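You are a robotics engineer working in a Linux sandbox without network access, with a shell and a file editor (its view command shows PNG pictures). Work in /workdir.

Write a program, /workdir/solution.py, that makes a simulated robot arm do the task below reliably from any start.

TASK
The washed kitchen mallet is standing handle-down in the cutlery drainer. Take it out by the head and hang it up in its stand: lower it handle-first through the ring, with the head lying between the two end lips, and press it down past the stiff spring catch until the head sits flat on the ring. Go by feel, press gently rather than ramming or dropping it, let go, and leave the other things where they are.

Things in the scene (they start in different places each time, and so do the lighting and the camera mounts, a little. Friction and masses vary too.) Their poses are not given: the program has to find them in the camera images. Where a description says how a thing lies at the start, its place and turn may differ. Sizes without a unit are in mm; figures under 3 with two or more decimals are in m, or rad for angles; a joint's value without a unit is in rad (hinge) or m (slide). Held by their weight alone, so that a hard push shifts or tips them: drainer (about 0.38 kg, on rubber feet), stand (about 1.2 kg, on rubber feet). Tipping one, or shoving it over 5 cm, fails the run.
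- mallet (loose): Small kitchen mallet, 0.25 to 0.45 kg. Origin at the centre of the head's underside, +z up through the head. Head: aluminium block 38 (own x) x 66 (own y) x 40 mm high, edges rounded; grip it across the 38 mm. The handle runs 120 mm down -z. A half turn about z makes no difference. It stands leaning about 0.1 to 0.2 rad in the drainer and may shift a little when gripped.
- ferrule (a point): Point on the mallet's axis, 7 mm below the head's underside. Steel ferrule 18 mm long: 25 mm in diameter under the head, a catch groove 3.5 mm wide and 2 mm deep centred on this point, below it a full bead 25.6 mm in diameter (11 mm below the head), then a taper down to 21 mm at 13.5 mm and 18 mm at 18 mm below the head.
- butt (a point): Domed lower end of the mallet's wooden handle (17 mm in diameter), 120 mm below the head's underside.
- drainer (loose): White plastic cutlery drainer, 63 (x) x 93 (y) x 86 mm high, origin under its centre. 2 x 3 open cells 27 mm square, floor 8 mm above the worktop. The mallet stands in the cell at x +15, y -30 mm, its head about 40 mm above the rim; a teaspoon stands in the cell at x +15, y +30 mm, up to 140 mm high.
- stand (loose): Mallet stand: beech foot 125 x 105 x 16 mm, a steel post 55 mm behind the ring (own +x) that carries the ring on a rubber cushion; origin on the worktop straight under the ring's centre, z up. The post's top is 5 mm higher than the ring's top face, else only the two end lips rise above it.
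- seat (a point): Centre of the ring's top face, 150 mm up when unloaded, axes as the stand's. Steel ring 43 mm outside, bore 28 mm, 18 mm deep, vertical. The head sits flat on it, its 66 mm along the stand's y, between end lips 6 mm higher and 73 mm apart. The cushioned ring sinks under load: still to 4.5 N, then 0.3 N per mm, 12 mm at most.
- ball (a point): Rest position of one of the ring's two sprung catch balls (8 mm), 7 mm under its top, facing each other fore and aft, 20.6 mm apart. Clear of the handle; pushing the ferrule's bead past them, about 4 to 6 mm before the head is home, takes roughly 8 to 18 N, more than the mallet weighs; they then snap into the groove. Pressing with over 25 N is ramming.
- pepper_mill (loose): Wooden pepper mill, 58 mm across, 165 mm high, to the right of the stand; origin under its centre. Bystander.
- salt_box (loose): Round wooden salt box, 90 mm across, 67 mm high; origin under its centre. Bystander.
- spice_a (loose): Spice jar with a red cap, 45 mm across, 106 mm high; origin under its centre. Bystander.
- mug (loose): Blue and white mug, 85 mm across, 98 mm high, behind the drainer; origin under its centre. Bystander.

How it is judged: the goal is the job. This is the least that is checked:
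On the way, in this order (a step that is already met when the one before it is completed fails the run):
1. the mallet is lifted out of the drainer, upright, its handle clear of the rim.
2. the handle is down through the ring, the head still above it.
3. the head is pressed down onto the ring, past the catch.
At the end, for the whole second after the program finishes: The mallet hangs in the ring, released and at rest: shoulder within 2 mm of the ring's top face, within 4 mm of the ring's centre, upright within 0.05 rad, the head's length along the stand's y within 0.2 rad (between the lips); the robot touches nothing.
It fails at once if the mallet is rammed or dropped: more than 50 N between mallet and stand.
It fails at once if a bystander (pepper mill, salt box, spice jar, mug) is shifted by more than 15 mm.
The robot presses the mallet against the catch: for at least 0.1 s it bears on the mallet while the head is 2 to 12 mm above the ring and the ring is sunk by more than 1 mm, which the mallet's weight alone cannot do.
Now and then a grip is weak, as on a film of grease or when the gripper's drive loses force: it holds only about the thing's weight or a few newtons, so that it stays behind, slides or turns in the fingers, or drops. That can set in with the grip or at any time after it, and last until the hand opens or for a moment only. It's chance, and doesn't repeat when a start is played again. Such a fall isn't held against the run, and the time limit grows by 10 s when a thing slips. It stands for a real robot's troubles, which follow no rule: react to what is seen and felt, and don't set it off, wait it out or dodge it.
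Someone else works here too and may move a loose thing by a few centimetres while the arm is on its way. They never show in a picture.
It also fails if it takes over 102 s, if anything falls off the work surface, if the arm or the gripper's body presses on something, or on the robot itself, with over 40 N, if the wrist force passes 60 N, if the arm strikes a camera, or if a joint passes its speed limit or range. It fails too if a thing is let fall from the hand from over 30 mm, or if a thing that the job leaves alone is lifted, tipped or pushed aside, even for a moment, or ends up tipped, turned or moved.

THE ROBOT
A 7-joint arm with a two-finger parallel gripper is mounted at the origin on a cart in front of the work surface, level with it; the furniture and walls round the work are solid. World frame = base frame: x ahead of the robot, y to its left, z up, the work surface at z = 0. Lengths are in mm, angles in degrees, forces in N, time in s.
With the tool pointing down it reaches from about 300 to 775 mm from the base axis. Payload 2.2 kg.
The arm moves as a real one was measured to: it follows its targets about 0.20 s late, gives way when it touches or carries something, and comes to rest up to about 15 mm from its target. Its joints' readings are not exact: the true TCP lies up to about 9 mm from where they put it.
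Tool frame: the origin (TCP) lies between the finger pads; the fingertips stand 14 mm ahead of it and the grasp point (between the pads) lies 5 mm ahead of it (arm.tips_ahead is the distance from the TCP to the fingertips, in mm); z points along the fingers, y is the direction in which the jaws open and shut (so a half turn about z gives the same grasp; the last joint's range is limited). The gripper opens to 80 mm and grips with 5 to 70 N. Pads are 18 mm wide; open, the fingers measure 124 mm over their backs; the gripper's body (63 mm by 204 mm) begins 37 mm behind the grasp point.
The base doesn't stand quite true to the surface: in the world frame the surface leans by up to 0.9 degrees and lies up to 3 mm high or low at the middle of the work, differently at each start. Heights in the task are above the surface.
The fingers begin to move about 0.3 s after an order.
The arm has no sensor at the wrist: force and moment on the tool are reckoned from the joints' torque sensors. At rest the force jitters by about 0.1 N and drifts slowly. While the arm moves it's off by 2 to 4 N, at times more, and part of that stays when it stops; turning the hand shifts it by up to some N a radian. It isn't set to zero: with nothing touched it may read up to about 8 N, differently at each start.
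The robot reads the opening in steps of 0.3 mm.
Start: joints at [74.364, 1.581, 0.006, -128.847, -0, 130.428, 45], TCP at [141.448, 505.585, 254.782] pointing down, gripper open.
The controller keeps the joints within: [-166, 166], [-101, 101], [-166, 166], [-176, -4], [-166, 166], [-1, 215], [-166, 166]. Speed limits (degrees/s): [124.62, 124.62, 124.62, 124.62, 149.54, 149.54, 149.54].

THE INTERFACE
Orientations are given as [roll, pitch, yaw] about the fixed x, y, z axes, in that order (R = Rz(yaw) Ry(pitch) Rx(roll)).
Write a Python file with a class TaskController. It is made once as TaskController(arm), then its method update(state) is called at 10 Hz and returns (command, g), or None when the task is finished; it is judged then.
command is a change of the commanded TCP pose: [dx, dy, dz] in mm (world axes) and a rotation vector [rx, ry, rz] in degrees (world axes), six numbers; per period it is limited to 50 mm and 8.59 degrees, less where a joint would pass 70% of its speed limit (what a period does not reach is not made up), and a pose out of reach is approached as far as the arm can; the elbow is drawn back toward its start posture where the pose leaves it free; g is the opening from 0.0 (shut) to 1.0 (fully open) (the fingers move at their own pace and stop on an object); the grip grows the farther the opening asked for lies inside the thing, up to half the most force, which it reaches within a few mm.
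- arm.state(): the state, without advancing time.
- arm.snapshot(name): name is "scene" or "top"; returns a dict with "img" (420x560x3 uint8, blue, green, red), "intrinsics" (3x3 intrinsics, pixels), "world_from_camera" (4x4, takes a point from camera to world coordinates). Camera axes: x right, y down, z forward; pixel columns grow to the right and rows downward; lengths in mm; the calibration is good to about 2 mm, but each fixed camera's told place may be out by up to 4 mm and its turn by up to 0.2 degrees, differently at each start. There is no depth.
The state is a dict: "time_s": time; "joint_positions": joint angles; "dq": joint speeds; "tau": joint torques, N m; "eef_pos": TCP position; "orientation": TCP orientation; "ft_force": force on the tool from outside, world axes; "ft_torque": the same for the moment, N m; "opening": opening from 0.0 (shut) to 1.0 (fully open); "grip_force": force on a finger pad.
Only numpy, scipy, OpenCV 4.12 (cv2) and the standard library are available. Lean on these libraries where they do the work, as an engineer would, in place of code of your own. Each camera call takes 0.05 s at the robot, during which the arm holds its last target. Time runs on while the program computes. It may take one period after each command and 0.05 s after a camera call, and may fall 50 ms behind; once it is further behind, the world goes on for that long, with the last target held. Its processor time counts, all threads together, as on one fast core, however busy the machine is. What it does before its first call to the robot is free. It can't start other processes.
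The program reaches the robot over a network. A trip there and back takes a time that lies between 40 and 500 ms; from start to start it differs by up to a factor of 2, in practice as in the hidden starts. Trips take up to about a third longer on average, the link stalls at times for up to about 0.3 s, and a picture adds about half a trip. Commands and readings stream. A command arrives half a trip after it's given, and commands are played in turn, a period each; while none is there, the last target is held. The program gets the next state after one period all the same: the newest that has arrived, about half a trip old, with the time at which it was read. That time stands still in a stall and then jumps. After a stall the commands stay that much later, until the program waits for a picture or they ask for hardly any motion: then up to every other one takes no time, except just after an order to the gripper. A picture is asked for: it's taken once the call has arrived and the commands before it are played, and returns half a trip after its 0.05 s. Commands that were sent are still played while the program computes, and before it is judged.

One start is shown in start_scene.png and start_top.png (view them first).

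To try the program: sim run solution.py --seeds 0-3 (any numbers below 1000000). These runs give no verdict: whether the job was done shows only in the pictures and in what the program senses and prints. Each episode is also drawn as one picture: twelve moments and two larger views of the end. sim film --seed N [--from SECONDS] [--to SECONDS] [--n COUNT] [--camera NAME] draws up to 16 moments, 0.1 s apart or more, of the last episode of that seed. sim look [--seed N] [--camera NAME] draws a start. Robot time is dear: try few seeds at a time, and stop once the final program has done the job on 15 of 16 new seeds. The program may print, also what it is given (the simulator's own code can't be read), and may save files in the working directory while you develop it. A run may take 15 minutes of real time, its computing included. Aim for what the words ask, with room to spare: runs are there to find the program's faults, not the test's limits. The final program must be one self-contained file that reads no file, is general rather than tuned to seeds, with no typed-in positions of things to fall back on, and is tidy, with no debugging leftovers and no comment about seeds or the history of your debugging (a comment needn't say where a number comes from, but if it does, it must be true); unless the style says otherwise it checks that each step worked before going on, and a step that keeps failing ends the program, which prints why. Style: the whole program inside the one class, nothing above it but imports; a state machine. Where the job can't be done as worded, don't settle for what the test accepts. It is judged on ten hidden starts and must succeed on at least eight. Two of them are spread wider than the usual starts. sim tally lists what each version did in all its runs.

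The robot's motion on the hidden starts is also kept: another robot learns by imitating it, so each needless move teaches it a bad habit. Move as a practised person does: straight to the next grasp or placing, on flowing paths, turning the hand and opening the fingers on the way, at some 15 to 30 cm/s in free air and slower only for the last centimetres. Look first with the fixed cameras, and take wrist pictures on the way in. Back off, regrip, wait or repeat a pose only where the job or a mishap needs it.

View /workdir/start_scene.png

View /workdir/start_top.png

```bash
cd /workdir; ls -la; sim --help; sim run --help; sim look --help; sim film --help; nproc; python3 -V
```

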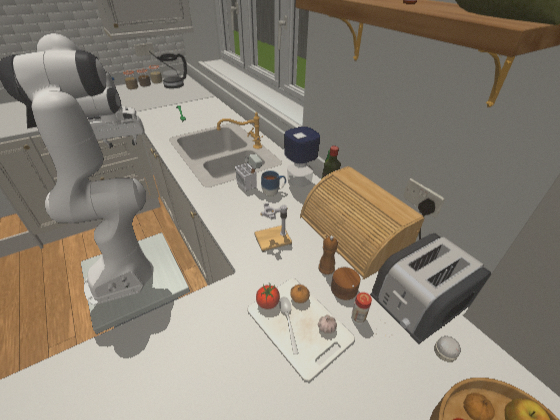

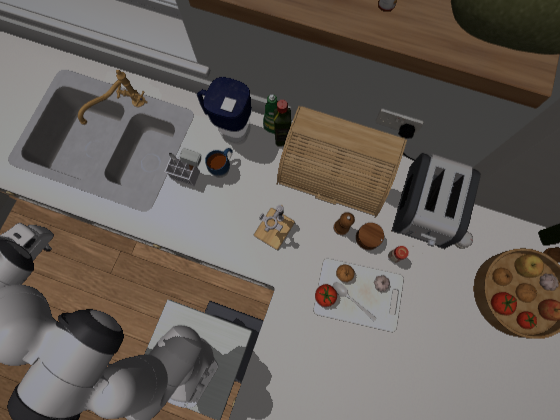

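```text
total 648
drwxr-xr-x  3 agent agent   4096 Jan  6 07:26 .
drwxr-xr-x 23 root  root    4096 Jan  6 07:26 ..
drwxr-xr-x  2 agent agent   4096 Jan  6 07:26 pics
-rw-r--r--  1 agent agent 371917 Jan  1  1970 start_scene.png
-rw-r--r--  1 agent agent 274896 Jan  1  1970 start_top.png
usage: sim [-h] {run,look,film,tally} ...

positional arguments:
  {run,look,film,tally}

options:
  -h, --help            show this help message and exit
usage: sim run [-h] [--seeds SEEDS] [--film] program

positional arguments:
  program

options:
  -h, --help     show this help message and exit
  --seeds SEEDS
  --film
usage: sim look [-h] [--seed SEED] [--camera CAMERA]

options:
  -h, --help       show this help message and exit
  --seed SEED
  --camera CAMERA
usage: sim film [-h] [--seed SEED] [--from START] [--to STOP] [--n N]
                [--camera CAMERA]

options:
  -h, --help       show this help message and exit
  --seed SEED
  --from START
  --to STOP
  --n N
  --camera CAMERA
4
Python 3.13.15
```

```bash
cd /workdir; ls pics; mkdir -p dev; cat > dev/grab.py <<'E'
import numpy as np, cv2, pickle, time, os
class TaskController:
    def __init__(s, arm):
        s.arm=arm
        d={n:arm.snapshot(n) for n in ("scene","top")}
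        d['scene2']=arm.snapshot('scene'); d['top2']=arm.snapshot('top')
        d['state']=arm.state()
        i=0
        while os.path.exists(f'/workdir/dev/g{i}.pkl'): i+=1
        pickle.dump(d,open(f'/workdir/dev/g{i}.pkl','wb'))
        print(i,d['state'])
        for n in ("scene","top"): print(d[n].keys(),d[n]['intrinsics'],d[n]['world_from_camera'])
        print([a for a in dir(arm) if not a.startswith('_')], arm.tips_ahead)
    def update(s,st): return None
E
sim run dev/grab.py --seeds 0-1; ls . dev pics; sim look --seed 0; python3 -c "import matplotlib; print(1)"; pip list 2>/dev/null
```

```text
seed 0: ran (2.68 s)
  peaks (forces smoothed over 0.04 s; joint_speed as a share of its limit): {'wrist_N': 0.04, 'joint_speed': 0.0}
  printed:
    1 {'time_s': 1.2917, 'joint_positions': array([ 7.43645108e+01,  1.57506448e+00,  4.11491154e-03, -1.28881776e+02,
           -8.97226740e-04,  1.30407567e+02,  4.50002527e+01]), 'dq': array([ 0.01601628,  0.0924353 ,  0.03749058,  0.00826645, -0.05446257,
            0.02030775,  0.02215957]), 'tau': array([  1.11784081, -31.6701569 ,   1.12639051,  21.54895843,
             0.82245169,   1.7301368 ,  -0.15836387]), 'eef_pos': array([141.37858614, 505.28752354, 254.54317024]), 'orientation': array([1.79999430e+02, 4.92727648e-02, 7.43688869e+01]), 'ft_force': array([ 2.83950375,  3.14729544, -5.44734123]), 'ft_torque': array([ 0.4321657 , -0.70927643, -0.19766482]), 'grip_force': 0.0, 'opening': 1.000695652173913}
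    dict_keys(['img', 'intrinsics', 'world_from_camera']) [[316.79942193   0.         280.54725347]
     [  0.         316.79942193 211.99832295]
     [  0.           0.           1.        ]] [[ 8.32435446e-01 -3.67029014e-01  4.15139654e-01  5.21464665e+01]
     [-5.53326262e-01 -5.10444721e-01  6.58237218e-01 -9.19555981e+02]
     [-2.96863124e-02 -7.77647665e-01 -6.27999070e-01  8.56307684e+02]
     [ 0.00000000e+00  0.00000000e+00  0.00000000e+00  1.00000000e+00]]
    dict_keys(['img', 'intrinsics', 'world_from_camera']) [[388.99990788   0.         284.54716673]
     [  0.         388.99990788 210.24109456]
     [  0.           0.           1.        ]] [[ 3.36391621e-01 -9.07578143e-01  2.51281897e-01  2.39605341e+02]
     [-9.41699578e-01 -3.22338318e-01  9.64360558e-02 -2.38653519e+02]
     [-6.52547234e-03 -2.69072338e-01 -9.63097864e-01  1.37991397e+03]
     [ 0.00000000e+00  0.00000000e+00  0.00000000e+00  1.00000000e+00]]
    ['IKError', 'snapshot', 'state', 'tips_ahead'] 13.6
seed 1: ran (2.33 s)
  peaks (forces smoothed over 0.04 s; joint_speed as a share of its limit): {'wrist_N': 0.03, 'joint_speed': 0.0}
  printed:
    0 {'time_s': 0.9333, 'joint_positions': array([ 7.43633354e+01,  1.57387690e+00,  4.93322555e-03, -1.28881059e+02,
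            3.53659356e-04,  1.30407147e+02,  4.49993193e+01]), 'dq': array([ 0.03729495, -0.02712676, -0.04113735, -0.06511207,  0.04935972,
            0.02517728, -0.0254661 ]), 'tau': array([  0.4921536 , -30.05358701,   0.47953836,  23.10420566,
             0.45614281,   3.15579239,  -0.10239438]), 'eef_pos': array([141.38097024, 505.29207436, 254.55882847]), 'orientation': array([-1.79999595e+02,  4.77883102e-02,  7.43686520e+01]), 'ft_force': array([-0.09085635, -4.29414575, -1.51202121]), 'ft_torque': array([-0.21695512,  0.06488802, -0.19488281]), 'grip_force': 0.0, 'opening': 1.000695652173913}
    dict_keys(['img', 'intrinsics', 'world_from_camera']) [[316.79942193   0.         280.54725347]
     [  0.         316.79942193 211.99832295]
     [  0.           0.           1.        ]] [[ 8.34208240e-01 -3.58684144e-01  4.18858326e-01  7.80117076e+01]
     [-5.51311457e-01 -5.25467714e-01  6.48027282e-01 -8.93866323e+02]
     [-1.23405837e-02 -7.71511093e-01 -6.36096175e-01  8.71220146e+02]
     [ 0.00000000e+00  0.00000000e+00  0.00000000e+00  1.00000000e+00]]
    dict_keys(['img', 'intrinsics', 'world_from_camera']) [[388.99990788   0.         284.54716673]
     [  0.         388.99990788 210.24109456]
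     [  0.           0.           1.        ]] [[ 3.14176481e-01 -9.24549123e-01  2.15643358e-01  2.58600466e+02]
     [-9.49309188e-01 -3.03492284e-01  8.18810076e-02 -2.37443799e+02]
     [-1.02569185e-02 -2.30437308e-01 -9.73033115e-01  1.37895378e+03]
     [ 0.00000000e+00  0.00000000e+00  0.00000000e+00  1.00000000e+00]]
    ['IKError', 'snapshot', 'state', 'tips_ahead'] 13.6
2 run
.:
dev
pics
start_scene.png
start_top.png

dev:
g0.pkl
g1.pkl
grab.py

pics:
picture: /workdir/pics/look_1.png
Traceback (most recent call last):
  File "<string>", line 1, in <module>
    import matplotlib; print(1)
    ^^^^^^^^^^^^^^^^^
ModuleNotFoundError: No module named 'matplotlib'
```

View /workdir/pics/look_1.png

```bash
cd /workdir; cat > dev/z.py <<'E'
import pickle,cv2,numpy as np,sys
def proj(c,P):
    T=np.linalg.inv(c['world_from_camera']);q=(np.atleast_2d(P)@T[:3,:3].T+T[:3,3])@c['intrinsics'].T
    return q[:,:2]/q[:,2:]
rows=[]
for i in map(int,sys.argv[1:]):
    d=pickle.load(open(f'dev/g{i}.pkl','rb'))
    print(np.std(d['top']['img'].astype(float)-d['top2']['img']))
    a=d['scene']['img'][130:280,200:350]; b=d['top']['img'][120:270,150:300]
    rows.append(np.hstack([cv2.resize(x,None,fx=5,fy=5,interpolation=cv2.INTER_CUBIC) for x in (a,b)]))
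cv2.imwrite('dev/z.png',np.vstack(rows))
E
python3 dev/z.py 0 1; ls pics; sim look --seed 0 --camera foo
```

View /workdir/dev/z.png

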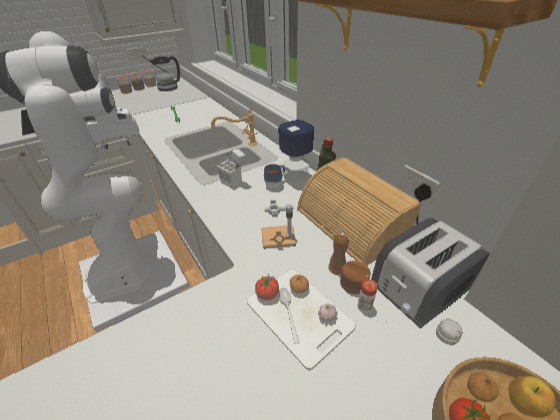

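```text
0.6347922619858636
0.6002860896731318
look_1.png
refused: cameras: scene, top
```

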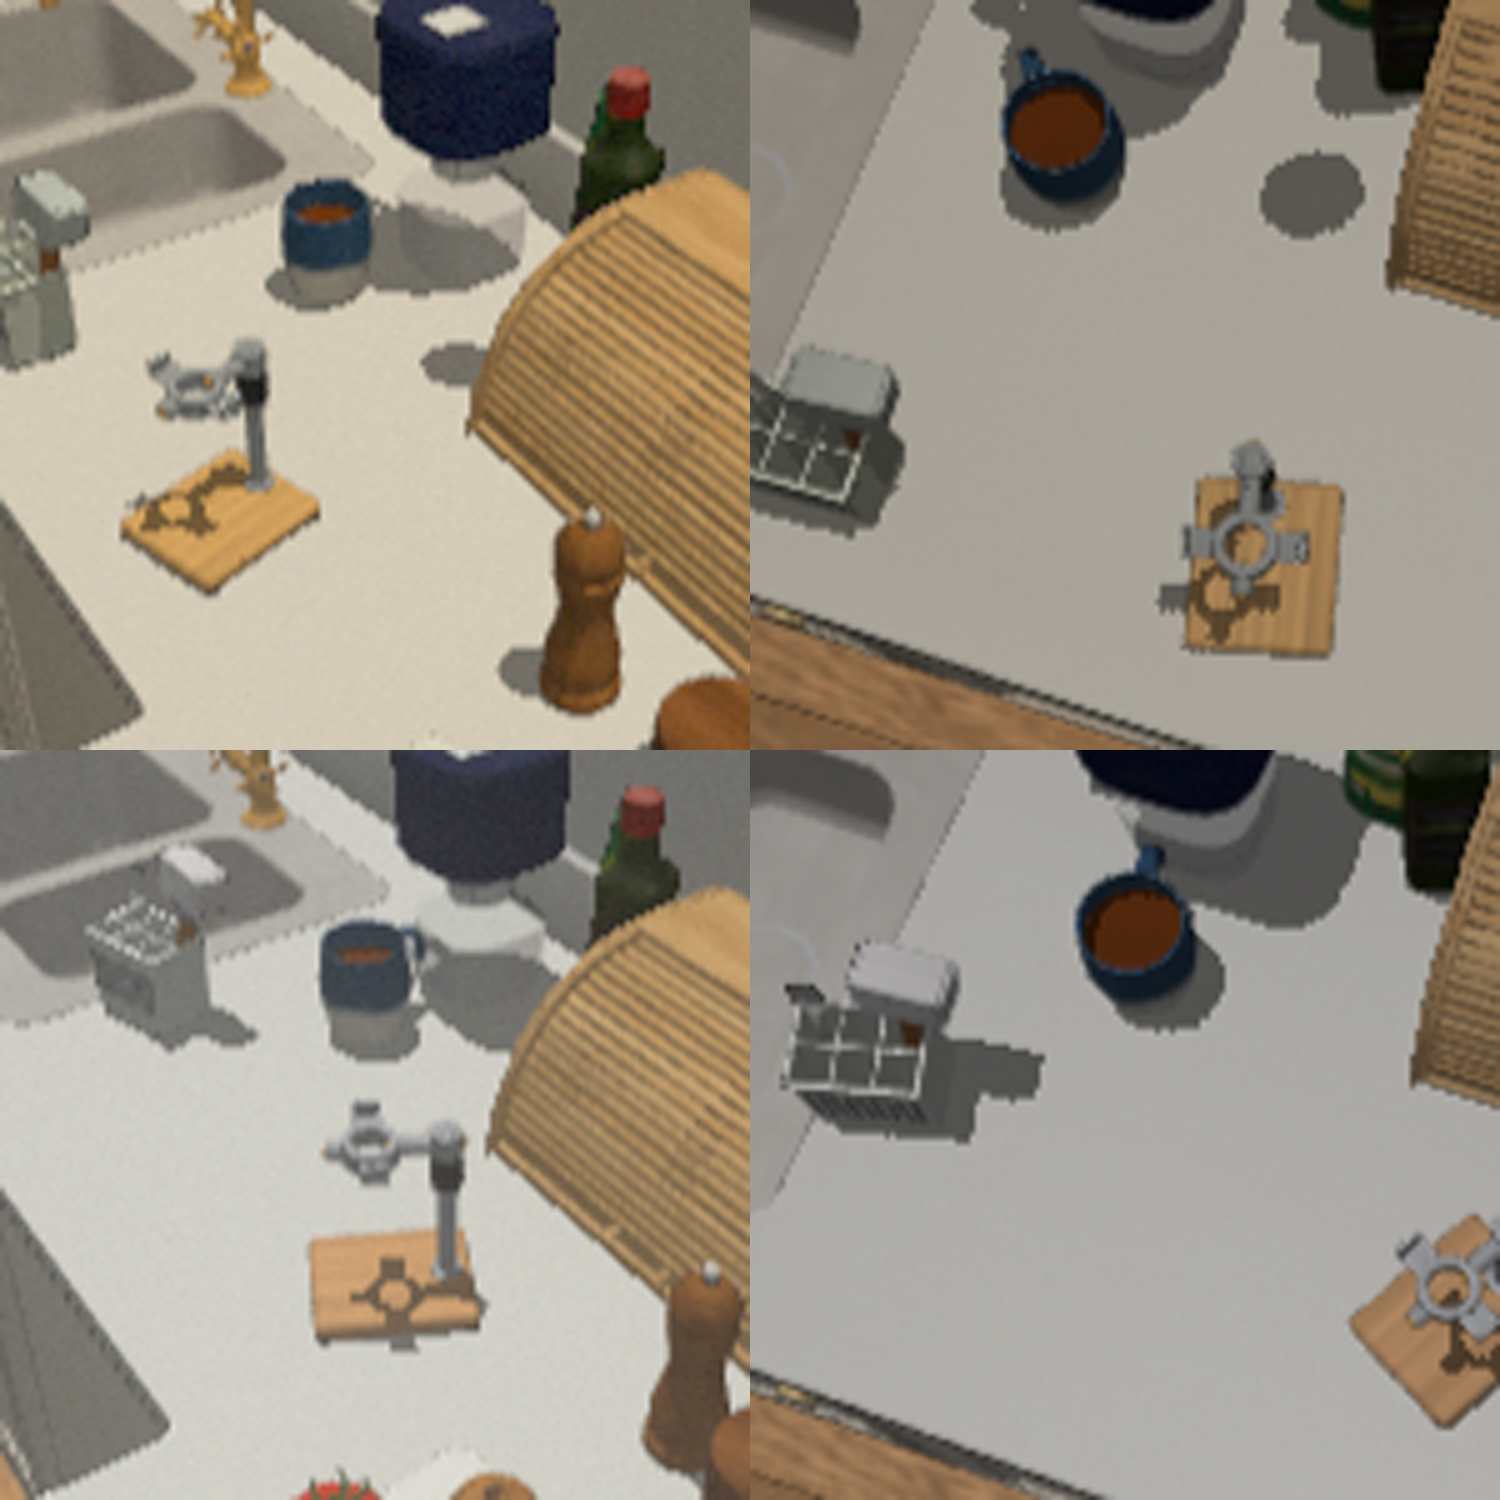

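```bash
cd /workdir; cat > dev/grab.py <<'E'
import numpy as np, pickle
class TaskController:
    def __init__(s, arm):
        d={n:arm.snapshot(n) for n in ("scene","top")}
        d['state']=arm.state()
        k=int(abs(d['top']['world_from_camera'][0,3])*1000)
        pickle.dump(d,open(f'/workdir/dev/h{k}.pkl','wb'))
        print('key',k,d['state']['time_s'])
    def update(s,st): return None
E
sim run dev/grab.py --seeds 2-25 > dev/grab.log; python3 - <<'E'
import re,os
t=open('dev/grab.log').read()
for s,k,tt in re.findall(r'seed (\d+):.*?key (\d+) (\S+)',t,re.S):
    os.rename(f'dev/h{k}.pkl',f'dev/g{s}.pkl'); print(s,tt,end='; ')
os.rename('dev/g0.pkl','dev/t');os.rename('dev/g1.pkl','dev/g0.pkl');os.rename('dev/t','dev/g1.pkl')
E
cat > dev/z.py <<'E'
import pickle,cv2,numpy as np,sys
def proj(c,P):
    T=np.linalg.inv(c['world_from_camera']);q=(np.atleast_2d(P)@T[:3,:3].T+T[:3,3])@c['intrinsics'].T
    return q[:,:2]/q[:,2:]
if __name__=='__main__':
  for n,box in (('scene',(130,280,200,350)),('top',(120,270,140,320))):
    t=[]
    for i in range(24):
        d=pickle.load(open(f'dev/g{i}.pkl','rb'))
        t.append(cv2.resize(d[n]['img'][box[0]:box[1],box[2]:box[3]],None,fx=2,fy=2,interpolation=cv2.INTER_CUBIC))
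    cv2.imwrite(f'dev/z{n}.png',np.vstack([np.hstack(t[r*6:r*6+6]) for r in range(4)]))
E
python3 dev/z.py
```

View /workdir/dev/zscene.png

View /workdir/dev/ztop.png

```text
2 0.7417; 3 0.5333; 4 0.6583; 5 0.8667; 6 0.6167; 7 0.75; 8 0.9083; 9 0.85; 10 0.4833; 11 0.5417; 12 0.5167; 13 0.4917; 14 0.4917; 15 0.525; 16 0.5667; 17 0.7583; 18 0.7167; 19 0.8417; 20 0.75; 21 0.4667; 22 0.475; 23 0.4583; 24 0.6417; 25 0.7417;
```

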